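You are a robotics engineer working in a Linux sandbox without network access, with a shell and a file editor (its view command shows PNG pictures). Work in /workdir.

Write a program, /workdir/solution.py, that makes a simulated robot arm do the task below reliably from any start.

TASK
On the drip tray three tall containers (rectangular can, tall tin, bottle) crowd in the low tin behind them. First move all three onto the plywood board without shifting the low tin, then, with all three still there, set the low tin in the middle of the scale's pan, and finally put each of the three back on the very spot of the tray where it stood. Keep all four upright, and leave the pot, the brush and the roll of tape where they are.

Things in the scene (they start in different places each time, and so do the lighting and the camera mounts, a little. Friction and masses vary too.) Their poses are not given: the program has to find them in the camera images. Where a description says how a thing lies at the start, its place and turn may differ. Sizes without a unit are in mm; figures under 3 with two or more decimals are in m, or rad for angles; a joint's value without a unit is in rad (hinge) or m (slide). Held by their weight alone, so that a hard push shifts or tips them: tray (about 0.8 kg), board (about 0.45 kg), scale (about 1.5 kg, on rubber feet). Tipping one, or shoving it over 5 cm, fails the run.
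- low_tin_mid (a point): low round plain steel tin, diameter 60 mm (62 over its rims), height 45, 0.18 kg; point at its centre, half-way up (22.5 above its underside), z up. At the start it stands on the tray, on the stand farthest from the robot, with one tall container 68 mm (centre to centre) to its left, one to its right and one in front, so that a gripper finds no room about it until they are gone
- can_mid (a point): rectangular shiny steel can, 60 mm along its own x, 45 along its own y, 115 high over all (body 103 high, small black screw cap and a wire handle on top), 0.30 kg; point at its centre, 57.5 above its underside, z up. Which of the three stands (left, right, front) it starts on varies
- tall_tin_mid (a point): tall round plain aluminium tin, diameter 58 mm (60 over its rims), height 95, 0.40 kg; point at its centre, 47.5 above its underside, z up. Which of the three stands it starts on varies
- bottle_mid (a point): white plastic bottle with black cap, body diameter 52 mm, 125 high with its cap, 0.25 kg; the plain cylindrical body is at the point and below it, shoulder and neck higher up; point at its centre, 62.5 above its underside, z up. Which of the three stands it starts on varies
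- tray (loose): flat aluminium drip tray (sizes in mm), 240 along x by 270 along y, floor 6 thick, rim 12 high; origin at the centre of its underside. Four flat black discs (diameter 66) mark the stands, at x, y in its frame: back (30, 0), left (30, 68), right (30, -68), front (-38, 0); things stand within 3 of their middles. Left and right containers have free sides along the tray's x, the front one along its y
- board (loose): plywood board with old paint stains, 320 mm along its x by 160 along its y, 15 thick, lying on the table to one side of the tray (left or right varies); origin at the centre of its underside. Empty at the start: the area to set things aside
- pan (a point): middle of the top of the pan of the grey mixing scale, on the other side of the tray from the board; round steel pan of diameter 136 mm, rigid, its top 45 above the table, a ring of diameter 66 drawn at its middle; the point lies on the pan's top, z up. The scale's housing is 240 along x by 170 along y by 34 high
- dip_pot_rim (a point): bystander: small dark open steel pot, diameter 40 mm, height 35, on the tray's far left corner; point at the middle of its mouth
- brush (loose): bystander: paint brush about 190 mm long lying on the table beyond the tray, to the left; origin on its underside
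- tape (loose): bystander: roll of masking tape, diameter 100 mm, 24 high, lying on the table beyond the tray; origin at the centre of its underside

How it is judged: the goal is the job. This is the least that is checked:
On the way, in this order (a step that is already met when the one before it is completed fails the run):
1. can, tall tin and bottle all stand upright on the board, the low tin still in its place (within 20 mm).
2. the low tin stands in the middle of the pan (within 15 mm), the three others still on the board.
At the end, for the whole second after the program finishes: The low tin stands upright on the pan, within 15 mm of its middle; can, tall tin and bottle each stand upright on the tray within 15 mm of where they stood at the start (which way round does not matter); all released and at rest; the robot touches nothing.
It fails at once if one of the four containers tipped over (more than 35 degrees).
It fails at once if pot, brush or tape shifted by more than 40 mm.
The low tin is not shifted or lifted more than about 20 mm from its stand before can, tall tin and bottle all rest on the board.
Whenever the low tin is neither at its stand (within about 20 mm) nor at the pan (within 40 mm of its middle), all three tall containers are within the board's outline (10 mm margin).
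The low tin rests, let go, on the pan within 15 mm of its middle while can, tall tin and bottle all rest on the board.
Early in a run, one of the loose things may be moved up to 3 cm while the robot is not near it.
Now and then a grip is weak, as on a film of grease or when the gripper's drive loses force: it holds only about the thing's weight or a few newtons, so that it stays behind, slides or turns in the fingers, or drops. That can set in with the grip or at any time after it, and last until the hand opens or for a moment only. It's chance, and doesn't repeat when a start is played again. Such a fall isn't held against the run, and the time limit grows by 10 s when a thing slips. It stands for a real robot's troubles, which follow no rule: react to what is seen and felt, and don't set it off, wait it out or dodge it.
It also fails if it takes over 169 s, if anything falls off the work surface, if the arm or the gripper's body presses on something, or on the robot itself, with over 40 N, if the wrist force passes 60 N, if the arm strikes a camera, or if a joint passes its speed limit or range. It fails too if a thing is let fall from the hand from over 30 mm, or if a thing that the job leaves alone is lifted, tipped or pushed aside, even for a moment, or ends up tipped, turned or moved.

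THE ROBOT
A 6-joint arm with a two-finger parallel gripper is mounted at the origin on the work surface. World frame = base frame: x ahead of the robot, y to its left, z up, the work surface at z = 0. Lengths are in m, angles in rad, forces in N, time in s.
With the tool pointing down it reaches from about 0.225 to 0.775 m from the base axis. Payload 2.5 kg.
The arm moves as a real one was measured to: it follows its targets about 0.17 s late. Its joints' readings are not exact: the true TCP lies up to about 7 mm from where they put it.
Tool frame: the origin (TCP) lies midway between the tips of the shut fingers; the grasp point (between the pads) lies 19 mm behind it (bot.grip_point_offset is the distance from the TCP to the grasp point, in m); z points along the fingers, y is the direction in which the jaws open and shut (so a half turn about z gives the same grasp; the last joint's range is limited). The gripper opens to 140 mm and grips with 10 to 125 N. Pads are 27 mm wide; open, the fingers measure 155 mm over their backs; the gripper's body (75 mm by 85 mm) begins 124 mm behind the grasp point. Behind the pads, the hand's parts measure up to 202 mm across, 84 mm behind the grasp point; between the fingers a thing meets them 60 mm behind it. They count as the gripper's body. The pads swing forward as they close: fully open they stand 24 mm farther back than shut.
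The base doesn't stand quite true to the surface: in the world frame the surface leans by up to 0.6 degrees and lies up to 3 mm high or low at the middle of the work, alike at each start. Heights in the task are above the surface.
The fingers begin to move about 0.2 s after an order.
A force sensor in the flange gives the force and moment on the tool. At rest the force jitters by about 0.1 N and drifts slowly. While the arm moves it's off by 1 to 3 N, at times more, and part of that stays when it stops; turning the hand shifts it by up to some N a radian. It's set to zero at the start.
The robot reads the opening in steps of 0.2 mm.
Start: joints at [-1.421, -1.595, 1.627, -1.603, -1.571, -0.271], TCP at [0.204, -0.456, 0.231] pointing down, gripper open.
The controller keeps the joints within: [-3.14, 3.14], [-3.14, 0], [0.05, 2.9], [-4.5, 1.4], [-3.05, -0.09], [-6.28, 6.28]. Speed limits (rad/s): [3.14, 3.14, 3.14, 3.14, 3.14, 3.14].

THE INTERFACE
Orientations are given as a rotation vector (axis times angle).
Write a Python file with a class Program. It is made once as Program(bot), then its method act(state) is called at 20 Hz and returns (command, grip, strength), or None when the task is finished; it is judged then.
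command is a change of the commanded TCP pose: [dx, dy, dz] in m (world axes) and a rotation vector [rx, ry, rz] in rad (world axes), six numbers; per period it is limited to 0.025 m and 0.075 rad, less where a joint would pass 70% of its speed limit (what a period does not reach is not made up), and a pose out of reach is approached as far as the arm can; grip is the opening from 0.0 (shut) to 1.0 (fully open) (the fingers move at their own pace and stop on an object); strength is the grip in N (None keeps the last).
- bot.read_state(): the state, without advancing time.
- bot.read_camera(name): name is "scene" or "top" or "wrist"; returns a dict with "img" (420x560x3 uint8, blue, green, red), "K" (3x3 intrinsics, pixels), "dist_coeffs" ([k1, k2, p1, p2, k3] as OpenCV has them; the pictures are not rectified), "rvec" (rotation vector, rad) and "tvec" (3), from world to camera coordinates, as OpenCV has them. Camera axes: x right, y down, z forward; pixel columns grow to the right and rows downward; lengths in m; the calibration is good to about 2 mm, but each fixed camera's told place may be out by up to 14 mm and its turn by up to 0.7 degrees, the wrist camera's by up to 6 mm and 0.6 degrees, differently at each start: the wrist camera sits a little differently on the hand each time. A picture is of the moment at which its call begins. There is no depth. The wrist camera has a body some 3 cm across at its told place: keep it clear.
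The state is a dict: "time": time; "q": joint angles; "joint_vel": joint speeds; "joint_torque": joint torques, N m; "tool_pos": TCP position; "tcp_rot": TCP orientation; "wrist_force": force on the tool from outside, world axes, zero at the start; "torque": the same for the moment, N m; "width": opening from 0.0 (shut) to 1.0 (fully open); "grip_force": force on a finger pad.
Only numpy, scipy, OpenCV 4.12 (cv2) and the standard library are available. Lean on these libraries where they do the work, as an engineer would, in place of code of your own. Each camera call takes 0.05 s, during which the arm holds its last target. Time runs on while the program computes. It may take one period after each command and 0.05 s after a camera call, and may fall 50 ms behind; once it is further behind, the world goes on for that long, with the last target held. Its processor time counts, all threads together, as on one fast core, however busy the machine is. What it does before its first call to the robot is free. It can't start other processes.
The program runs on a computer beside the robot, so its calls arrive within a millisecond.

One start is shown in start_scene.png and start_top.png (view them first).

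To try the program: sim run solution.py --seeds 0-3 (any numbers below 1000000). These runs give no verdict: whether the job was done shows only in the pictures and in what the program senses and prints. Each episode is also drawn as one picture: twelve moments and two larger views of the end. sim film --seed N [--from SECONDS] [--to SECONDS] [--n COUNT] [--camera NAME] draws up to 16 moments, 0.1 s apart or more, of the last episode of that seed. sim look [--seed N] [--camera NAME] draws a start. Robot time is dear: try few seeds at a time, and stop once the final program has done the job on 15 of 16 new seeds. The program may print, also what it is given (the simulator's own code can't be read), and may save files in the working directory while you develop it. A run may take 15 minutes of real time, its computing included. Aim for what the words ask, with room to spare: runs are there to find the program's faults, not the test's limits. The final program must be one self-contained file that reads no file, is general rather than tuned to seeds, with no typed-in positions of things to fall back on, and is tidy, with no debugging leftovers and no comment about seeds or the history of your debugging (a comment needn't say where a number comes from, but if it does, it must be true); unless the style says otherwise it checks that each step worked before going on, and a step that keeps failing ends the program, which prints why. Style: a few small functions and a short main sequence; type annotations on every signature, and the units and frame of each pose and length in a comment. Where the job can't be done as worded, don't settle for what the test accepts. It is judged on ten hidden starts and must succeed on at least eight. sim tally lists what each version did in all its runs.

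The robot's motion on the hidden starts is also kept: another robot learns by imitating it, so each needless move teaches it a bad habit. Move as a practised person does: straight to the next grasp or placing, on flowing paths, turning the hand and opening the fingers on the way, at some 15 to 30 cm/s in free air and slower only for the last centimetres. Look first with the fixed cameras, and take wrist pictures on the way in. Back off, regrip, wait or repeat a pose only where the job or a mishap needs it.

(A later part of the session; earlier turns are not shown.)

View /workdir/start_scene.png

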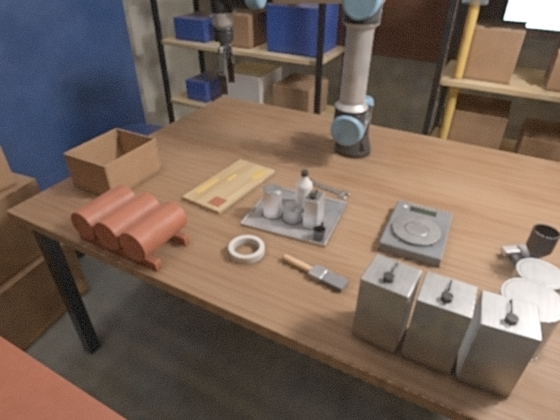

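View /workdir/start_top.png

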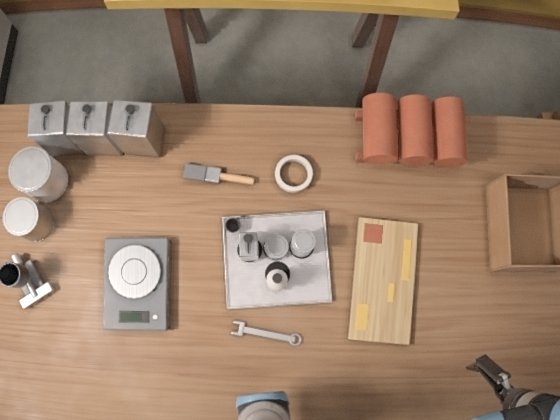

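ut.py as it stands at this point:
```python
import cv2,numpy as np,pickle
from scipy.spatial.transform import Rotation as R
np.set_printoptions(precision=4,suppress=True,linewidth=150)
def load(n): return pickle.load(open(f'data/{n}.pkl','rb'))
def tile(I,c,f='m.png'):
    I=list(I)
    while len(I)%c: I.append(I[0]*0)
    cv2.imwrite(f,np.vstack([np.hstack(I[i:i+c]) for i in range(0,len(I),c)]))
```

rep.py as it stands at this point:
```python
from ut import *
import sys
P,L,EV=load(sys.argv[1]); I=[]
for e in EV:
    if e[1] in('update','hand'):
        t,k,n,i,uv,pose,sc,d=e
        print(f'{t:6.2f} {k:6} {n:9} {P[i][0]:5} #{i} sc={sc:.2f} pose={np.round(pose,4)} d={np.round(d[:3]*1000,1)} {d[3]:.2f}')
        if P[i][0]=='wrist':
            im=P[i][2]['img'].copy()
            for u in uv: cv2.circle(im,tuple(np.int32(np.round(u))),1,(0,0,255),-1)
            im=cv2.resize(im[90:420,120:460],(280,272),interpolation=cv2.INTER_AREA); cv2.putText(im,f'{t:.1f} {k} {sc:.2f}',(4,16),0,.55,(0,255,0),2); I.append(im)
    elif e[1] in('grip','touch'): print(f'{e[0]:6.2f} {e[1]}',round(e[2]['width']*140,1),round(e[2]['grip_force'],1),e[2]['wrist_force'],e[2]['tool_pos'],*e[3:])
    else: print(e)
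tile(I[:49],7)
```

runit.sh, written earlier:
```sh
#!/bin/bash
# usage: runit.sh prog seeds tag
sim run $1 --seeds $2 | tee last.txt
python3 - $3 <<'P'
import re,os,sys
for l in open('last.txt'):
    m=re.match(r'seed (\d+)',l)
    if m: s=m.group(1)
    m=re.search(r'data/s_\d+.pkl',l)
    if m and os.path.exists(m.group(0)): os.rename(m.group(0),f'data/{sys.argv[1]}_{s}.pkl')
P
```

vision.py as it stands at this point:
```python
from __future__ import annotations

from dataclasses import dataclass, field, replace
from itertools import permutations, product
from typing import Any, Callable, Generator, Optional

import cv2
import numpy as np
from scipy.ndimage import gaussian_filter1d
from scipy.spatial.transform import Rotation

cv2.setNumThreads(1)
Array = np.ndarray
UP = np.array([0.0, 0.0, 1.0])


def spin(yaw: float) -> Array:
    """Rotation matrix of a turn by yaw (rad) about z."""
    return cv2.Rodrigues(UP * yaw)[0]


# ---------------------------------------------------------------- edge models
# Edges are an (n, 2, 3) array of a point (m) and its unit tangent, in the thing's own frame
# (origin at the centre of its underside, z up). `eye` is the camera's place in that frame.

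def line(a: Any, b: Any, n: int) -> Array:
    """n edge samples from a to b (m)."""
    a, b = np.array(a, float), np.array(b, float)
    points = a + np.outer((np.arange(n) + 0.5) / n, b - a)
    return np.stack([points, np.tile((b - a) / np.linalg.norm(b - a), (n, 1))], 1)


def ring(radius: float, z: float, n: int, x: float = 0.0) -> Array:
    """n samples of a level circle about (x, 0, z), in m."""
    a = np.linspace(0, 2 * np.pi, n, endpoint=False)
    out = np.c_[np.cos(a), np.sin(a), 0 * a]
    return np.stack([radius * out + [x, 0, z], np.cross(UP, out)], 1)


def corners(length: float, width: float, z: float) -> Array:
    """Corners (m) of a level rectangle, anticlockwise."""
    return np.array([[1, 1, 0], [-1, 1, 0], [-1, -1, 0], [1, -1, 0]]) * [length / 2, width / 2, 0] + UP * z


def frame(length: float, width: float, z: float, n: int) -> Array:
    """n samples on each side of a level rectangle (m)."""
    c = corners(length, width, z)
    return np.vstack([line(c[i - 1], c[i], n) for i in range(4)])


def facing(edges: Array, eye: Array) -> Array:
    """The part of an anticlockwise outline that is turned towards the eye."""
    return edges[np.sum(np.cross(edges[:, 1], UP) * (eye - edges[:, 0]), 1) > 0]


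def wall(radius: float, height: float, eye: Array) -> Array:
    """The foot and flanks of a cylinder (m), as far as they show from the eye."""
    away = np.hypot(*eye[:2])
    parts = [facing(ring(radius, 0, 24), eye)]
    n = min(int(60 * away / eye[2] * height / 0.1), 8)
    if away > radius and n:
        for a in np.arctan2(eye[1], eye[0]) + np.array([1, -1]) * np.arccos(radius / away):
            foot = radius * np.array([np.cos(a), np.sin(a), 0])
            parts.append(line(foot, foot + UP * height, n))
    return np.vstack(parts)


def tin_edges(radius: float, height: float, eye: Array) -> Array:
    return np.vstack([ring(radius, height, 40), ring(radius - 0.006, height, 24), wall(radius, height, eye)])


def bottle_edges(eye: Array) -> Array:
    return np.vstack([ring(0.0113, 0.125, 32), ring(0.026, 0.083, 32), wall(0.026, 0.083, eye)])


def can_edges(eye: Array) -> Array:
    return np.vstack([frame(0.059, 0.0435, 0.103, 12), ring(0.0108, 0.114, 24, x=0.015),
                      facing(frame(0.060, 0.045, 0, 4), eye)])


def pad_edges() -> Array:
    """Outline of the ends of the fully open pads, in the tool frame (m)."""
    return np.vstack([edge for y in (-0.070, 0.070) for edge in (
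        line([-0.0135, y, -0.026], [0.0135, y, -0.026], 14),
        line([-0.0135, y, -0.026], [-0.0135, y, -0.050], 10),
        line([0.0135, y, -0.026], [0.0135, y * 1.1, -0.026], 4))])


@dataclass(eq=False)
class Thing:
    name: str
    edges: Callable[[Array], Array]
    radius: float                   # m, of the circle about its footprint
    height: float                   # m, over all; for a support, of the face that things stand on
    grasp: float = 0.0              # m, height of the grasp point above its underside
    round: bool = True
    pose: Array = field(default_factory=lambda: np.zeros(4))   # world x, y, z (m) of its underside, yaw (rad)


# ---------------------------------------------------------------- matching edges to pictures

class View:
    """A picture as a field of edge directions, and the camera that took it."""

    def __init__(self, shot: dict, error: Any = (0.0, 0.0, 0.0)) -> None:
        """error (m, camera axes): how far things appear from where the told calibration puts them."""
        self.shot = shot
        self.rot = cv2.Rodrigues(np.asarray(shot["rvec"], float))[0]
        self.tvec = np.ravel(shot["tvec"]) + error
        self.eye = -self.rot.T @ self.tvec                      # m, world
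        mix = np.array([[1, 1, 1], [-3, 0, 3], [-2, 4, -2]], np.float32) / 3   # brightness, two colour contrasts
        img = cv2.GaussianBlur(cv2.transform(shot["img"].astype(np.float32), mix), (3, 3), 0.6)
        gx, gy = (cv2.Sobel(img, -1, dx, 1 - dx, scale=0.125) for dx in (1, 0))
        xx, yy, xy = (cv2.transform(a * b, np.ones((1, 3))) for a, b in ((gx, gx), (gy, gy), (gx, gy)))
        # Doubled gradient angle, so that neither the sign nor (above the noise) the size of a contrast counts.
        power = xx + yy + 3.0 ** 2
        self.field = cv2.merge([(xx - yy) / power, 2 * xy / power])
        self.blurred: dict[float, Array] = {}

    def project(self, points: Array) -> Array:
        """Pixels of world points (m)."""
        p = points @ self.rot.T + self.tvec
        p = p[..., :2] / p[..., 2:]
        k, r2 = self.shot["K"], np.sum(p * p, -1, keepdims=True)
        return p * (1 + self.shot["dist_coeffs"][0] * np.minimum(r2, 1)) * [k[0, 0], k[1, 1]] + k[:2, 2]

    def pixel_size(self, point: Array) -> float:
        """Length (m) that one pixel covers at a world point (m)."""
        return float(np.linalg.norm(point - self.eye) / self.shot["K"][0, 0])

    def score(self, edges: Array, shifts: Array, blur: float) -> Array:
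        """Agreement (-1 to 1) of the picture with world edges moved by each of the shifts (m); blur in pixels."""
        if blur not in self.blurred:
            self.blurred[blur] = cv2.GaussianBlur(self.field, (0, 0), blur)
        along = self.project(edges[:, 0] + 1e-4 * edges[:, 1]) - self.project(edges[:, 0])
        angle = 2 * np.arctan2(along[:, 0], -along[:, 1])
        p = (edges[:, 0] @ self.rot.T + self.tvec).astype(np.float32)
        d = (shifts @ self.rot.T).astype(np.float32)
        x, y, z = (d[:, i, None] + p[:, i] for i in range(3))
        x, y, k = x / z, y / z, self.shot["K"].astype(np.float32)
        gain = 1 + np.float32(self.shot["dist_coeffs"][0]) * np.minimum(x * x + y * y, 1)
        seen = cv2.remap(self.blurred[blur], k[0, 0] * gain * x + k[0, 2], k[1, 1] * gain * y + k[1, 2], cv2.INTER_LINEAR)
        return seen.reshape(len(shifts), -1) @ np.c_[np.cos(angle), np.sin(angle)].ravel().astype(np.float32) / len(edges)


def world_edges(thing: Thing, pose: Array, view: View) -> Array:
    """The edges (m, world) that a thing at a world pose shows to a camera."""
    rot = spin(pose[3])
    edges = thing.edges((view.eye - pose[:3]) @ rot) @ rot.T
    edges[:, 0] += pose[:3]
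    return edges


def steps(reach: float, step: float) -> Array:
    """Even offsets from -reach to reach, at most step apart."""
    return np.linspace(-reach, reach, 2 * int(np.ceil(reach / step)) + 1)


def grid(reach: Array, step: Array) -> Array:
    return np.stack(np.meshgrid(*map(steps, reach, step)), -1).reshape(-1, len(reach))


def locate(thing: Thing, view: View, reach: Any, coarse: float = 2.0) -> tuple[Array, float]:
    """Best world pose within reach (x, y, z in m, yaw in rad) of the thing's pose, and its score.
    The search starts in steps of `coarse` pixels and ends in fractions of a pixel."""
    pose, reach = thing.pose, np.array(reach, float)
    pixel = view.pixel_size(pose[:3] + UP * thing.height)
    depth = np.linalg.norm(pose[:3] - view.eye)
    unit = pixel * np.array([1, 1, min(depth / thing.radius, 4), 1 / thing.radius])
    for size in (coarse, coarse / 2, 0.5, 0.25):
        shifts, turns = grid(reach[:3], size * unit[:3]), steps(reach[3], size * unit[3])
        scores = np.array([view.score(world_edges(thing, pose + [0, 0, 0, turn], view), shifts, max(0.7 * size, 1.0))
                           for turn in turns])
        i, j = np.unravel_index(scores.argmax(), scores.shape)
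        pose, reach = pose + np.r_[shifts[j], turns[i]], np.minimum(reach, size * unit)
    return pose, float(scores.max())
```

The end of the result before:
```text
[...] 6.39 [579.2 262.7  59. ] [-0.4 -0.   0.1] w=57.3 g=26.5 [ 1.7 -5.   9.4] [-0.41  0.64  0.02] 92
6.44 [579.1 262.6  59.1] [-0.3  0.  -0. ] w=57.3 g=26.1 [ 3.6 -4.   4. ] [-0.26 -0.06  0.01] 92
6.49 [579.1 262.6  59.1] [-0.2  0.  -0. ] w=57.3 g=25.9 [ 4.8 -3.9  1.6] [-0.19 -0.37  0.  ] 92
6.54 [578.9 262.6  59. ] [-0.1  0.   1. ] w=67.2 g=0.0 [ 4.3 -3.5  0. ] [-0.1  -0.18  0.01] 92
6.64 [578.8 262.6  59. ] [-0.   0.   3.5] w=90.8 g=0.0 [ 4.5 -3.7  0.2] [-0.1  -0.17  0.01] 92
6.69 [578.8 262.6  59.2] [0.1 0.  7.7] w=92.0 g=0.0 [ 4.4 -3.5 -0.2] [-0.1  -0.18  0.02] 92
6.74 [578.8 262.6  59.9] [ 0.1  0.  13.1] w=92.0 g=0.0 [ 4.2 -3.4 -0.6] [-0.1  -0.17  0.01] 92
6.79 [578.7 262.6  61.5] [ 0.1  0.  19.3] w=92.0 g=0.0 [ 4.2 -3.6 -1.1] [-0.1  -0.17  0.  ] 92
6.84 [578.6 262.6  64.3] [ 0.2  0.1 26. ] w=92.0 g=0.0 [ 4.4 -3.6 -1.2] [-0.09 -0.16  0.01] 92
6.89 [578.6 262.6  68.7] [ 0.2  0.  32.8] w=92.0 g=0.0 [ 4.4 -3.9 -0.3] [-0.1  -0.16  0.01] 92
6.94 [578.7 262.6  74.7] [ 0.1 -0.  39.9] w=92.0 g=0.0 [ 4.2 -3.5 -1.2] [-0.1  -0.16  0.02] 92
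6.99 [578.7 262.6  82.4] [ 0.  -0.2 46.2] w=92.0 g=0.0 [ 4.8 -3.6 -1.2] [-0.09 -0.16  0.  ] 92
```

```bash
cd /workdir; ./runit.sh dev.py 1-4 a | grep -v drawn; cat > pl.py <<'E'
from ut import *
import sys
rows=[]
for n in sys.argv[1:]:
    P,L,EV=load(n); W=1900; im=np.full((240,W,3),255,np.uint8); T=max(55,L[-1][0]['time']); t=np.array([l[0]['time'] for l in L])*W/T
    for k in range(0,int(T),5): cv2.line(im,(int(k*W/T),0),(int(k*W/T),240),(220,220,220)); cv2.putText(im,str(k),(int(k*W/T),235),0,.4,(0,0,0))
    cv2.line(im,(0,170),(W,170),(200,200,200))
    for f,c in ((lambda s:170-s['wrist_force'][2]*10,(0,0,255)),(lambda s:120-s['width']*140,(255,0,0)),(lambda s:120-s['grip_force']*2,(0,160,0)),(lambda s:120-s['tool_pos'][2]*500,(0,0,0))):
        cv2.polylines(im,[np.int32(np.c_[t,[f(l[0]) for l in L]])],False,c,1,cv2.LINE_AA)
    cv2.putText(im,n,(5,15),0,.5,(0,0,0)); rows.append(im)
cv2.imwrite('m2.png',np.vstack(rows))
E
python3 pl.py a_{0,1,2,3,4}
```

View /workdir/m2.png

```text
seed 1: ran (47.5 s, 0.25 s of it while the program computed)
  peaks (forces smoothed over 0.04 s; joint_speed as a share of its limit): {'wrist_N': 18.06, 'joint_speed': 0.37}
  printed:
    data/s_835590690.pkl
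seed 2: ran (47.44 s, 0.24 s of it while the program computed)
  peaks (forces smoothed over 0.04 s; joint_speed as a share of its limit): {'wrist_N': 18.39, 'joint_speed': 0.35}
  printed:
    data/s_849894233.pkl
seed 3: ran (48.18 s, 0.17 s of it while the program computed)
  peaks (forces smoothed over 0.04 s; joint_speed as a share of its limit): {'wrist_N': 26.19, 'joint_speed': 0.34}
  printed:
    data/s_842743631.pkl
seed 4: ran (49.68 s, 0.18 s of it while the program computed)
  peaks (forces smoothed over 0.04 s; joint_speed as a share of its limit): {'wrist_N': 16.82, 'joint_speed': 0.35}
  printed:
    data/s_837922726.pkl
4 run
```

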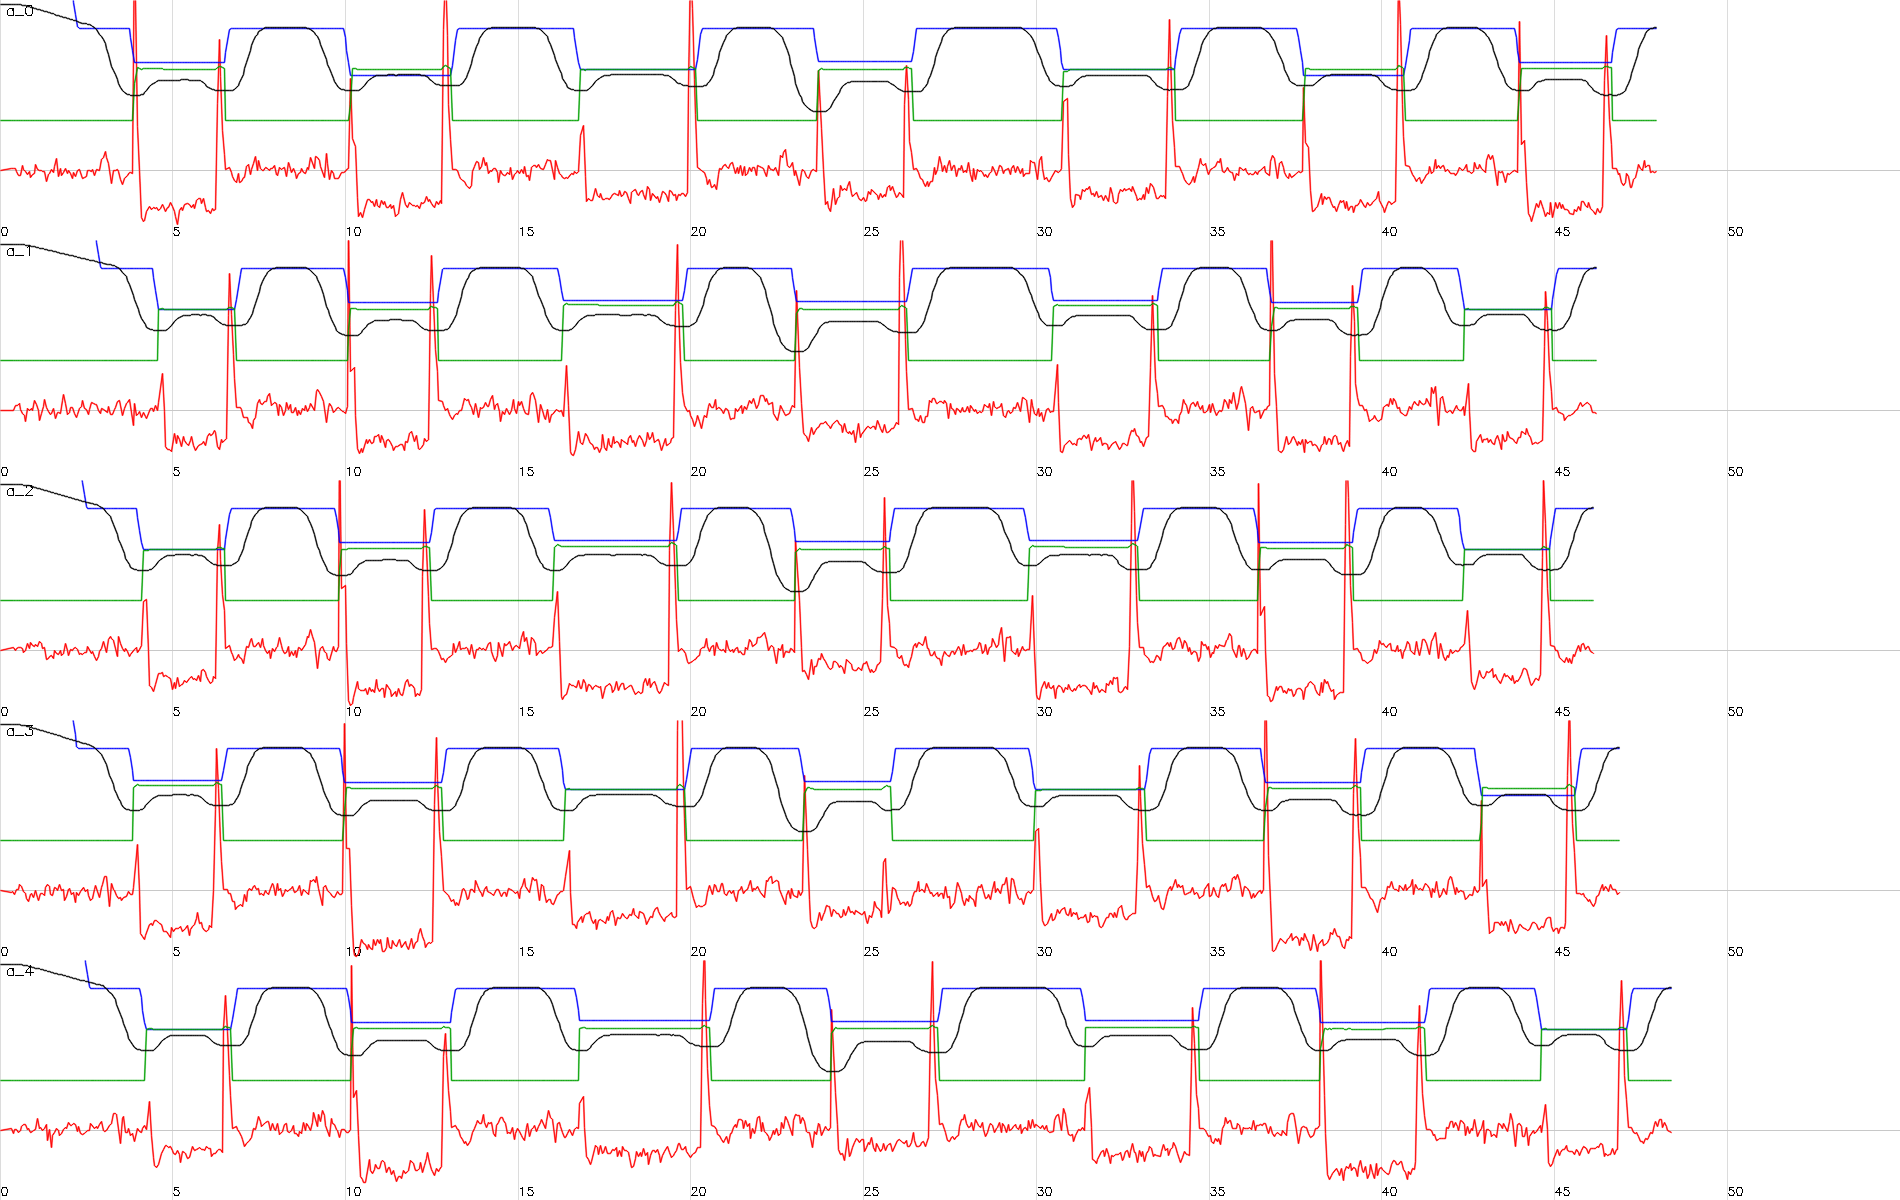

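```bash
cd /workdir; for s in 1 2 3 4; do python3 rep.py a_$s | grep -E "low tin|board|touch|pan +wrist|tray|update.*wrist" | sed 's/pose=\[[^]]*\]//' | cut -c1-130; echo; done
```

```bash
cd /workdir; cat > t4.py <<'E'
from ut import *
import importlib,sys
exec(open('vision.py').read().replace('3.0 ** 2','FL(img) ** 2').replace('@dataclass(eq=False)','@dataclass(eq=False)'))
I=[]
def err_of(P):
    stt=P[0][1]; w=View(P[0][2]); Rt=R.from_rotvec(stt['tcp_rot']).as_matrix(); e=pad_edges()@Rt.T; e[:,0]+=stt['tool_pos']
    g=grid([.009]*3,[.0007,.0007,.001]); sc=w.score(e,g,1.0); return w.rot@g[sc.argmax()]
for name,FL in (('3',lambda i:3),('1.5',lambda i:1.5)):
 for mname,m in (('full',lambda e:tin_edges(.031,.045,e)),('top',lambda e:np.vstack([ring(.0305,.045,40),ring(.0245,.045,24)]))):
  print(name,mname)
  for s in range(5):
    P,L,EV=load(f'a_{s}'); err=err_of(P); o=''; ref=None
    for e in EV:
        if e[1]=='update' and e[2]=='low tin' and P[e[3]][0]=='wrist' and e[0]<24.5:
            v=View(P[e[3]][2],err); p=e[5].copy(); p[2]=.006
            if ref is None: ref=p
            t=Thing('l',m,.031,.045,pose=ref); q,sc=locate(t,v,(.014,.014,0.006,0),2); o+=f' {np.round((q-ref)[:3]*1000,1)} {sc:.2f}'
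        if e[1]=='hand' and e[2]=='low tin':
            v=View(P[e[3]][2],err); p=np.r_[P[e[3]][1]['tool_pos']+[0,0,.0188-.029],0]
            t=Thing('l',m,.031,.045,pose=p); q,sc=locate(t,v,(.008,.008,0.012,0),2); o+=f' H{np.round((q-p)[:3]*1000,1)} {sc:.2f}'
    print(o)
for s in range(5):
    P,L,EV=load(f'a_{s}')
    for e in EV:
        if e[1] in('update','hand') and e[2]=='low tin' and P[e[3]][0]=='wrist': I.append(P[e[3]][2]['img'][100:380,150:430])
tile(I,6)
E
python3 t4.py
```

View /workdir/m.png

```text
  0.00 update tray      top   #1 sc=0.87  d=[ 85.3 123.2   0. ] 0.18
  0.00 update board     top   #1 sc=0.87  d=[ 64.5 415.7   0. ] -0.10
  0.00 update low tin   top   #1 sc=0.63  d=[-2.7 -1.3  0. ] 0.00
  3.00 update tray      wrist #2 sc=0.81  d=[ 14.9 -18.9   0. ] 0.02
  3.45 update bottle    wrist #3 sc=0.57  d=[1.7 3.7 1.1] 0.00
  3.75 update bottle    wrist #4 sc=0.60  d=[-0.6 -0.9  1.7] 0.00
  4.25 update board     top   #5 sc=0.79  d=[ -9.  -18.4   0. ] 0.00
  6.60 touch 50.4 26.2 [-5.5392 -2.2947  9.403 ] [0.6544 0.3646 0.0694] [ 0.     -0.0001 -0.0013 -0.    ]
  6.85 update bottle    wrist #9 sc=0.53  d=[-1.  -1.1  3.4] 0.00
  9.00 update tall tin  wrist #10 sc=0.40  d=[-1.2  3.7 -6. ] 0.00
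  9.35 update tall tin  wrist #11 sc=0.45  d=[-0.2  0.  -5.3] 0.00
  9.80 update board     top   #12 sc=0.86  d=[ 0.  -0.7  0. ] 0.00
 12.45 touch 57.3 26.5 [-8.8476 -1.7742 11.6613] [0.5654 0.3779 0.0593] [-0.     -0.0001 -0.0014  0.    ]
 12.70 update tall tin  wrist #16 sc=0.57  d=[-0.9  0.  -2.4] 0.00
 15.20 update can       wrist #17 sc=0.64  d=[-1.5  2.5 -3.8] 0.06
 15.50 update can       wrist #18 sc=0.65  d=[-1.2  2.  -6.7] -0.03
 16.00 update board     top   #19 sc=0.86  d=[0.  0.7 0. ] 0.00
 19.55 touch 59.5 28.5 [-2.7554 -1.6515  9.9711] [0.4659 0.3888 0.0678] [-0.     -0.0001 -0.0028 -0.0001]
 19.80 update can       wrist #23 sc=0.76  d=[-1.8  0.  -6.2] 0.02
 21.80 update low tin   wrist #24 sc=0.53  d=[ 0.3  2.5 -7.2] 0.00
 22.40 update low tin   wrist #25 sc=0.60  d=[-1.   0.2 -1.3] 0.00
 22.75 update board     top   #26 sc=0.86  d=[0.7 0.  0. ] 0.00
 23.05 hand   low tin   wrist #27 sc=0.61  d=[-0.3 -0.4 -1. ] 1.16
 23.40 hand   low tin   wrist #28 sc=0.62  d=[-0.4 -0.2 -1.5] 1.16
 24.95 hand   low tin   wrist #29 sc=0.66  d=[-0.1 -0.6 -0.5] 1.16
 24.95 update pan       wrist #30 sc=0.79  d=[-1.1 -4.7  0. ] 0.00
 26.05 touch 58.8 26.5 [-0.4519  2.3322 13.2971] [ 0.4859 -0.238   0.0549] [-0.0011 -0.0046 -0.0029  0.    ]
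 26.30 update low tin   wrist #31 sc=0.58  d=[-0.4 -0.4  0. ] 0.00
 29.45 update can       wrist #32 sc=0.79  d=[  0.6   1.1 -10.4] -0.01
 29.70 update can       wrist #33 sc=0.79  d=[-0.2 -1.2 -9.3] 0.01
 30.20 update board     top   #34 sc=0.46  d=[1.2 0.  0. ] -0.01
 33.30 touch 59.5 27.5 [-1.0214 -0.2115  4.2298] [0.6373 0.0473 0.0602] [-0.      0.     -0.0013  0.    ]
 33.55 update can       wrist #38 sc=0.65  d=[-1.6 -0.8 -5.7] 0.00
 35.70 update tall tin  wrist #39 sc=0.62  d=[-5.3  1.9 -7.4] 0.00
 36.05 update tall tin  wrist #40 sc=0.65  d=[ 0.5 -1.  -4.3] 0.00
 36.50 update board     top   #41 sc=0.51  d=[-1.4  1.2  0. ] -0.00
 39.10 touch 57.3 26.6 [-1.7813  2.2854  5.3274] [0.5453 0.1014 0.0501] [ 0.      0.     -0.0013  0.    ]
 39.35 update tall tin  wrist #45 sc=0.59  d=[-0.6 -0.5 -2.5] 0.00
 41.30 update bottle    wrist #46 sc=0.65  d=[-0.5  1.4  0.2] 0.00
 41.55 update bottle    wrist #47 sc=0.66  d=[-0.3  0.  -0.6] 0.00
 42.05 update board     top   #48 sc=0.39  d=[0.8 1.9 0. ] 0.04
 44.70 touch 50.4 26.0 [-4.8926 -2.3306  6.3313] [0.6164 0.1759 0.06  ] [-0.      0.     -0.0013  0.    ]
 44.95 update bottle    wrist #52 sc=0.51  d=[-2.6 -5.8  9.4] 0.00

  0.00 update tray      top   #1 sc=0.85  d=[ 30.6 -12.4   0. ] -0.16
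  0.00 update board     top   #1 sc=0.87  d=[ 37.8 315.9   0. ] -0.11
  0.00 update low tin   top   #1 sc=0.51  d=[1.3 3.4 0. ] 0.00
  2.54 update tray      wrist #2 sc=0.75  d=[-11.   -0.8   0. ] 0.01
  2.99 update bottle    wrist #3 sc=0.54  d=[ 3.1  2.3 -6. ] 0.00
  3.29 update bottle    wrist #4 sc=0.59  d=[-0.6 -2.  -4.3] 0.00
  3.79 update board     top   #5 sc=0.86  d=[0. 0. 0.] -0.00
  6.29 touch 50.4 26.2 [-4.6381 -3.1314  9.8465] [0.6207 0.3034 0.0698] [-0.     -0.0001 -0.0006  0.    ]
  6.54 update bottle    wrist #9 sc=0.58  d=[-0.7  0.2 -1.3] 0.00
  8.74 update tall tin  wrist #10 sc=0.45  d=[-2.7 -0.9 -2.4] 0.00
  9.09 update tall tin  wrist #11 sc=0.44  d=[-0.2  1.2 -5.3] 0.00
  9.54 update board     top   #12 sc=0.85  d=[ 0.  -0.7  0. ] 0.00
 12.24 touch 57.3 26.4 [-2.6586 -2.5386  7.3662] [0.5264 0.3139 0.0598] [-0.     -0.0001 -0.0006 -0.0001]
 12.49 update tall tin  wrist #16 sc=0.62  d=[-1.2  0.1 -4.6] 0.00
 14.94 update can       wrist #17 sc=0.68  d=[ 0.9 -0.5 -6.7] 0.08
 15.24 update can       wrist #18 sc=0.71  d=[ 0.3  2.  -9.7] 0.00
 15.74 update board     top   #19 sc=0.85  d=[0. 0. 0.] 0.00
 19.39 touch 59.5 28.0 [-4.4149 -2.9864  9.9002] [0.4273 0.3259 0.0683] [ 0.     -0.0001 -0.002   0.0002]
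 19.64 update can       wrist #23 sc=0.78  d=[-0.6  0.9 -8.3] -0.01
 21.79 update low tin   wrist #24 sc=0.52  d=[ 0.  -1.4  5.7] 0.00
 22.39 update low tin   wrist #25 sc=0.46  d=[ -2.2  -4.7 -14.6] 0.00
 22.74 update board     top   #26 sc=0.82  d=[0. 0. 0.] 0.00
 23.04 hand   low tin   wrist #27 sc=0.43  d=[-6.9 -0.4  0. ] 2.26
 23.39 hand   low tin   wrist #28 sc=0.43  d=[-6.7 -0.4  0.5] 2.26
 24.49 hand   low tin   wrist #29 sc=0.39  d=[-7.1  0.  -1. ] 2.26
 24.49 update pan       wrist #30 sc=0.73  d=[ 2.  -2.5  0. ] 0.00
 25.54 touch 58.8 25.9 [-2.1164  0.4491  5.1953] [ 0.4184 -0.2479  0.0554] [ 0.002  -0.0024 -0.0021  0.    ]
 25.79 update low tin   wrist #31 sc=0.36  d=[-3.9 -4.2 -5.5] 0.00
 28.74 update can       wrist #32 sc=0.78  d=[ -0.2   1.6 -11.6] 0.00
 28.99 update can       wrist #33 sc=0.79  d=[-0.8 -2.  -9. ] 0.00
 29.49 update board     top   #34 sc=0.52  d=[ 0.7 -0.6  0. ] 0.01
 32.74 touch 59.5 27.5 [-3.5438  0.894  12.6169] [ 0.5383 -0.0802  0.0607] [-0.      0.     -0.0012 -0.    ]
 32.99 update can       wrist #38 sc=0.75  d=[-1.4  2.6 -8.3] -0.00
 35.34 update tall tin  wrist #39 sc=0.62  d=[ 4.5  1.1 -5.2] 0.00
 35.69 update tall tin  wrist #40 sc=0.57  d=[ 0.  -1.2 -5.3] 0.00
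 36.14 update board     top   #41 sc=0.59  d=[0. 2. 0.] -0.02
 38.94 touch 57.1 26.9 [-3.4067  0.7686 12.5278] [0.4664 0.0189 0.0503] [ 0.      0.     -0.0013 -0.    ]
 39.19 update tall tin  wrist #45 sc=0.48  d=[-0.5  1.3 -3.8] 0.00
 41.29 update bottle    wrist #46 sc=0.66  d=[ 1.8  3.4 -9.7] 0.00
 41.54 update bottle    wrist #47 sc=0.69  d=[-0.9 -1.6 -8.4] 0.00
 42.04 update board     top   #48 sc=0.50  d=[-2.  -1.3  0. ] 0.01
 44.64 touch 50.4 26.1 [-3.3365  0.9044  9.2205] [0.5411 0.0622 0.0601] [ 0.      0.     -0.0014  0.    ]
 44.89 update bottle    wrist #52 sc=0.48  d=[-2.1 -1.8  3. ] 0.00

  0.00 update tray      top   #1 sc=0.90  d=[ 68.4 -75.3   0. ] 0.03
  0.00 update board     top   #1 sc=0.88  d=[ 56.7 262.1   0. ] 0.06
  0.00 update low tin   top   #1 sc=0.49  d=[-1.3  0.   0. ] 0.00
  2.33 update tray      wrist #2 sc=0.76  d=[ 2.2 12.   0. ] 0.01
  2.77 update can       wrist #3 sc=0.75  d=[-0.6  2.  -2.6] 0.02
  3.08 update can       wrist #4 sc=0.75  d=[-0.7 -0.7 -1.7] 0.00
  3.58 update board     top   #5 sc=0.88  d=[0. 0. 0.] 0.00
  6.22 touch 59.5 28.1 [-3.0734 -1.7341  8.069 ] [0.6535 0.2793 0.0696] [-0.     -0.0001 -0.0013 -0.    ]
  6.47 update can       wrist #9 sc=0.68  d=[-1.9  0.7 -4.8] 0.01
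  8.82 update tall tin  wrist #10 sc=0.52  d=[-3.5 -3.7 -2.2] 0.00
  9.22 update tall tin  wrist #11 sc=0.62  d=[-0.5 -0.2 -1.7] 0.00
  9.68 update board     top   #12 sc=0.77  d=[-19.3   1.3   0. ] 0.00
 12.57 touch 57.3 26.5 [-3.6727 -1.3572  8.5478] [0.5393 0.275  0.0591] [-0.     -0.0001 -0.0013  0.    ]
 12.82 update tall tin  wrist #16 sc=0.61  d=[-0.5 -1.1 -2.5] 0.00
 15.22 update bottle    wrist #17 sc=0.65  d=[ 0.8 -1.6  4.6] 0.00
 15.53 update bottle    wrist #18 sc=0.53  d=[-1.3  1.6 -4.3] 0.00
 16.02 update board     top   #19 sc=0.76  d=[0. 0. 0.] 0.00
 19.62 touch 50.3 26.7 [-6.1489 -3.3288 15.9575] [0.4447 0.2695 0.0671] [-0.     -0.0001 -0.0035 -0.0001]
 19.88 update bottle    wrist #23 sc=0.52  d=[ 1.4 -1.5  2.6] 0.00
 22.02 update low tin   wrist #24 sc=0.67  d=[-0.6  1.4  0.3] 0.00
 22.62 update low tin   wrist #25 sc=0.61  d=[-1.2 -0.1  0.4] 0.00
 22.98 update board     top   #26 sc=0.75  d=[0. 0. 0.] 0.00
 23.27 hand   low tin   wrist #27 sc=0.57  d=[ 0.1 -0.1  0.5] 0.76
 23.62 hand   low tin   wrist #28 sc=0.57  d=[ 0.  0. -2.] 0.76
 24.77 hand   low tin   wrist #29 sc=0.53  d=[ 0.1  0.1 -5.5] 0.76
 24.77 update pan       wrist #30 sc=0.70  d=[-2.4 -0.9  0. ] 0.00
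 25.57 touch 58.7 26.2 [-0.3575  1.2678  2.7702] [ 0.5089 -0.3287  0.061 ] [-0.0023 -0.0007  0.0017  0.    ]
 25.82 update low tin   wrist #31 sc=0.48  d=[ 2.1  0.  -2. ] 0.00
 28.88 update bottle    wrist #32 sc=0.65  d=[-0.7  1.4 -2.1] 0.00
 29.12 update bottle    wrist #33 sc=0.68  d=[ 0.2 -0.6 -0.6] 0.00
 29.62 update board     top   #34 sc=0.51  d=[ 2.7 -0.7  0. ] 0.01
 32.92 touch 50.4 25.6 [-1.3572  0.6586  2.8219] [ 0.6021 -0.1354  0.06  ] [-0.      0.     -0.0014  0.    ]
 33.17 update bottle    wrist #38 sc=0.49  d=[ 2.3 -0.6  6.8] 0.00
 35.52 update tall tin  wrist #39 sc=0.63  d=[ 1.2  1.6 -5.3] 0.00
 35.88 update tall tin  wrist #40 sc=0.64  d=[-0.7 -0.3 -4.7] 0.00
 36.33 update board     top   #41 sc=0.46  d=[-2.7  0.7  0. ] -0.01
 39.17 touch 57.3 26.8 [-3.123   2.9616  9.6983] [ 0.5151 -0.0657  0.05  ] [ 0.      0.     -0.0013  0.    ]
 39.42 update tall tin  wrist #45 sc=0.60  d=[ 0.1 -0.5 -2.1] 0.00
 41.77 update can       wrist #46 sc=0.74  d=[-2.7  0.  -3. ] 0.05
 42.02 update can       wrist #47 sc=0.75  d=[-0.3 -0.5 -3. ] -0.01
 42.52 update board     top   #48 sc=0.52  d=[-0.  0.  0.] 0.01
 45.38 touch 44.6 27.0 [-3.744   1.5914 11.4155] [0.598  0.0076 0.0598] [-0.     0.    -0.002  0.   ]
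 45.62 update can       wrist #52 sc=0.70  d=[-0.6  0.3 -3. ] -0.01

  0.00 update tray      top   #1 sc=0.84  d=[131.5 -49.9   0. ] -0.18
  0.00 update board     top   #1 sc=0.87  d=[ 77.4 260.7   0. ] -0.05
  0.00 update low tin   top   #1 sc=0.60  d=[-1.3 -1.9  0. ] 0.00
  2.63 update tray      wrist #2 sc=0.70  d=[20.  -3.4  0. ] 0.03
  3.08 update bottle    wrist #3 sc=0.58  d=[-2.1  4.5  0.7] 0.00
  3.38 update bottle    wrist #4 sc=0.64  d=[-0.4 -0.6  1.7] 0.00
  3.88 update board     top   #5 sc=0.85  d=[-8.7 15.3  0. ] 0.00
  6.48 touch 50.3 26.5 [-3.7748  1.2244 10.1141] [0.6836 0.2674 0.0687] [ 0.     -0.0001 -0.0021  0.    ]
  6.73 update bottle    wrist #9 sc=0.46  d=[0.2 0.3 1.3] 0.00
  9.08 update tall tin  wrist #10 sc=0.57  d=[ 0.4 -1.4 -3.2] 0.00
  9.43 update tall tin  wrist #11 sc=0.55  d=[-0.7  0.8 -2. ] 0.00
  9.88 update board     top   #12 sc=0.85  d=[0.7 0.  0. ] 0.00
 12.83 touch 57.3 26.5 [-0.9231  2.1536  7.3907] [0.5891 0.2722 0.0589] [-0.     -0.0001 -0.0013  0.    ]
 13.08 update tall tin  wrist #16 sc=0.51  d=[-0.2 -0.6 -1.1] 0.00
 15.68 update can       wrist #17 sc=0.67  d=[-3.1  3.3  3. ] 0.01
 15.98 update can       wrist #18 sc=0.59  d=[-0.5 -1.2  5. ] 0.04
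 16.48 update board     top   #19 sc=0.85  d=[-0.7  0.7  0. ] -0.00
 20.33 touch 59.8 26.7 [-3.194   1.8068 12.614 ] [0.489  0.2787 0.0671] [ 0.     -0.0001 -0.0036  0.0001]
 20.58 update can       wrist #23 sc=0.66  d=[ 2.4  3.  -5.3] -0.01
 22.83 update low tin   wrist #24 sc=0.55  d=[-2.6  1.9  4.9] 0.00
 23.43 update low tin   wrist #25 sc=0.53  d=[1.  1.7 0. ] 0.00
 23.78 update board     top   #26 sc=0.85  d=[0. 0. 0.] 0.00
 24.08 hand   low tin   wrist #27 sc=0.49  d=[-0.5  0.3  1. ] 2.18
 24.43 hand   low tin   wrist #28 sc=0.40  d=[  3.3   0.7 -18.4] 2.18
 25.83 hand   low tin   wrist #29 sc=0.54  d=[-0.5 -0.1 -0.5] 2.18
 25.83 update pan       wrist #30 sc=0.70  d=[-0.5 -5.3  0. ] 0.00
 26.93 touch 58.8 26.6 [-1.111   5.2853 10.1045] [ 0.5035 -0.3587  0.0551] [-0.0005 -0.0053 -0.0028  0.    ]
 27.18 update low tin   wrist #31 sc=0.59  d=[0.3 0.5 0.5] 0.00
 30.38 update can       wrist #32 sc=0.67  d=[-1.1 -1.4 -2.2] 0.00
 30.63 update can       wrist #33 sc=0.68  d=[-0.2  0.  -3. ] -0.00
 31.13 update board     top   #34 sc=0.52  d=[-1.3 -2.   0. ] 0.02
 34.48 touch 59.7 26.5 [-1.5505  2.034   6.7661] [ 0.6648 -0.1236  0.0604] [-0.      0.     -0.0013 -0.    ]
 34.73 update can       wrist #38 sc=0.58  d=[-1.2  1.8 -1.8] -0.03
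 37.13 update tall tin  wrist #39 sc=0.52  d=[ 0.   2.3 -4.4] 0.00
 37.48 update tall tin  wrist #40 sc=0.55  d=[ 0.  -0.7 -2.3] 0.00
 37.93 update board     top   #41 sc=0.54  d=[1.3 2.7 0. ] -0.02
 41.03 touch 57.3 26.4 [-0.9317  5.2901  7.6488] [ 0.5859 -0.0838  0.0499] [ 0.      0.     -0.0013  0.    ]
 41.28 update tall tin  wrist #45 sc=0.52  d=[-0.2 -0.1 -1.5] 0.00
 43.53 update bottle    wrist #46 sc=0.66  d=[ 0.7 -2.4 -0.5] 0.00
 43.78 update bottle    wrist #47 sc=0.66  d=[ 0.   0.2 -1.7] 0.00
 44.28 update board     top   #48 sc=0.48  d=[2.  1.3 0. ] 0.02
 46.88 touch 50.4 26.1 [-0.1614  5.8052  9.8715] [0.6901 0.0104 0.0598] [-0.     0.    -0.002  0.   ]
 47.13 update bottle    wrist #52 sc=0.48  d=[ 1.1  0.  -4.4] 0.00
```

```text
3 full
 [0.  0.  1.2] 0.56 [-0.6  0.8  0.4] 0.44 H[-1.  -0.5 10.5] 0.34 H[3.4 3.3 1. ] 0.39 H[ 4.   4.1 -1. ] 0.35
 [ -0.2   0.2 -10.8] 0.53 [-1.1  0.3 -2.3] 0.60 H[-0.5  0.1 -1. ] 0.64 H[-0.4  0.3 -1. ] 0.64 H[-0.5  0.  -1. ] 0.67
 [0.2 0.  5.1] 0.52 [0.7 0.5 2.3] 0.51 H[4.3 4.9 1. ] 0.45 H[4.3 4.7 1. ] 0.43 H[ 4.7  4.7 -0.5] 0.41
 [0.  0.  0.9] 0.67 [-1.1  0.   0. ] 0.61 H[-0.1  0.   0. ] 0.57 H[ 0.  0. -2.] 0.58 H[-0.2  0.1 -6.5] 0.50
 [-0.2 -0.2  6. ] 0.55 [0.9 1.6 0. ] 0.54 H[0.4 0.5 0.5] 0.49 H[0.5 0.1 1. ] 0.48 H[0.1 0.5 0.5] 0.56
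3 top
 [-1.1 -0.2  7.8] 0.52 [-1.8 -0.2  5. ] 0.37 H[2.5 2.5 4. ] 0.31 H[2.5 2.4 4. ] 0.33 H[2.9 2.8 3. ] 0.36
 [ 0.2 -1.3 -2.1] 0.48 [-0.3 -0.9  2.3] 0.58 H[ 0.1 -0.5  1.5] 0.64 H[ 0.1 -0.5  1.5] 0.65 H[ 0.3 -1.1  2.5] 0.72
 [-5.  -3.3  0.3] 0.45 [ 0.2 -0.5  6. ] 0.44 H[3.5 3.9 4. ] 0.41 H[3.5 3.9 4. ] 0.39 H[4.6 3.5 1. ] 0.42
 [ 0.9 -0.2  6.9] 0.63 [-0.3 -0.9  4.1] 0.56 H[ 0.2 -0.7  2. ] 0.50 H[ 0.8 -0.7  1. ] 0.52 H[ 0.8 -0.7 -3. ] 0.48
 [ 0.5 -0.2  6.2] 0.49 [0.3 0.7 4. ] 0.47 H[-0.3 -0.3  3.5] 0.40 H[-0.3 -0.7  4. ] 0.41 H[-0.5 -0.5  3. ] 0.55
1.5 full
 [-0.2  0.2  3. ] 0.63 [-0.8  1.   0.4] 0.50 H[-1.1 -0.6 11. ] 0.39 H[3.4 3.3 1. ] 0.45 H[ 4.   4.1 -1. ] 0.43
 [ -0.5   0.2 -13.8] 0.62 [-1.1  0.3 -2.3] 0.67 H[-0.5  0.1 -1. ] 0.70 H[-0.5  0.4 -1.5] 0.71 H[-0.5  0.  -1. ] 0.72
 [ 0.  -0.2  6.9] 0.58 [0.6 0.6 2. ] 0.55 H[4.3 4.9 1. ] 0.48 H[4.3 4.7 1. ] 0.46 H[4.6 4.6 0. ] 0.44
 [ 0.  -0.2  0.9] 0.74 [-1.1 -0.2  0.6] 0.67 H[-0.3  0.  -0.5] 0.62 H[-0.  0. -2.] 0.64 H[-0.  0. -6.] 0.57
 [-0.7 -0.5  6.9] 0.64 [ 1.1  1.8 -0.7] 0.63 H[0.4 0.6 0. ] 0.57 H[0.6 0.3 0.5] 0.55 H[ 0.4  0.6 -1. ] 0.63
1.5 top
 [-1.1 -0.2  8.7] 0.60 [-2.1  0.   5.3] 0.44 H[2.5 2.5 4. ] 0.37 H[2.5 2.4 4. ] 0.40 H[2.9 2.8 3. ] 0.43
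 [ 0.5 -1.8 -1.5] 0.58 [-0.8 -0.8  1. ] 0.66 H[ 0.1 -0.5  1.5] 0.70 H[ 0.1 -0.5  1.5] 0.72 H[ 0.1 -1.   1.9] 0.78
 [-0.2 -0.7 10.2] 0.53 [ 0.  -0.7  6.7] 0.49 H[3.5 3.9 4. ] 0.44 H[3.4 4.  4. ] 0.42 H[4.7 3.5 0.9] 0.45
 [ 0.9 -0.5  7.8] 0.71 [-0.3 -0.9  4.1] 0.63 H[ 0.2 -0.7  2. ] 0.56 H[ 0.9 -0.7  1. ] 0.58 H[ 0.7 -0.8 -3. ] 0.54
 [ 0.9 -0.5  4.2] 0.60 [0.4 0.8 3.7] 0.59 H[-0.3 -0.3  3.5] 0.49 H[ 0.3 -0.3  3. ] 0.50 H[-0.3 -0.4  1.6] 0.63
```

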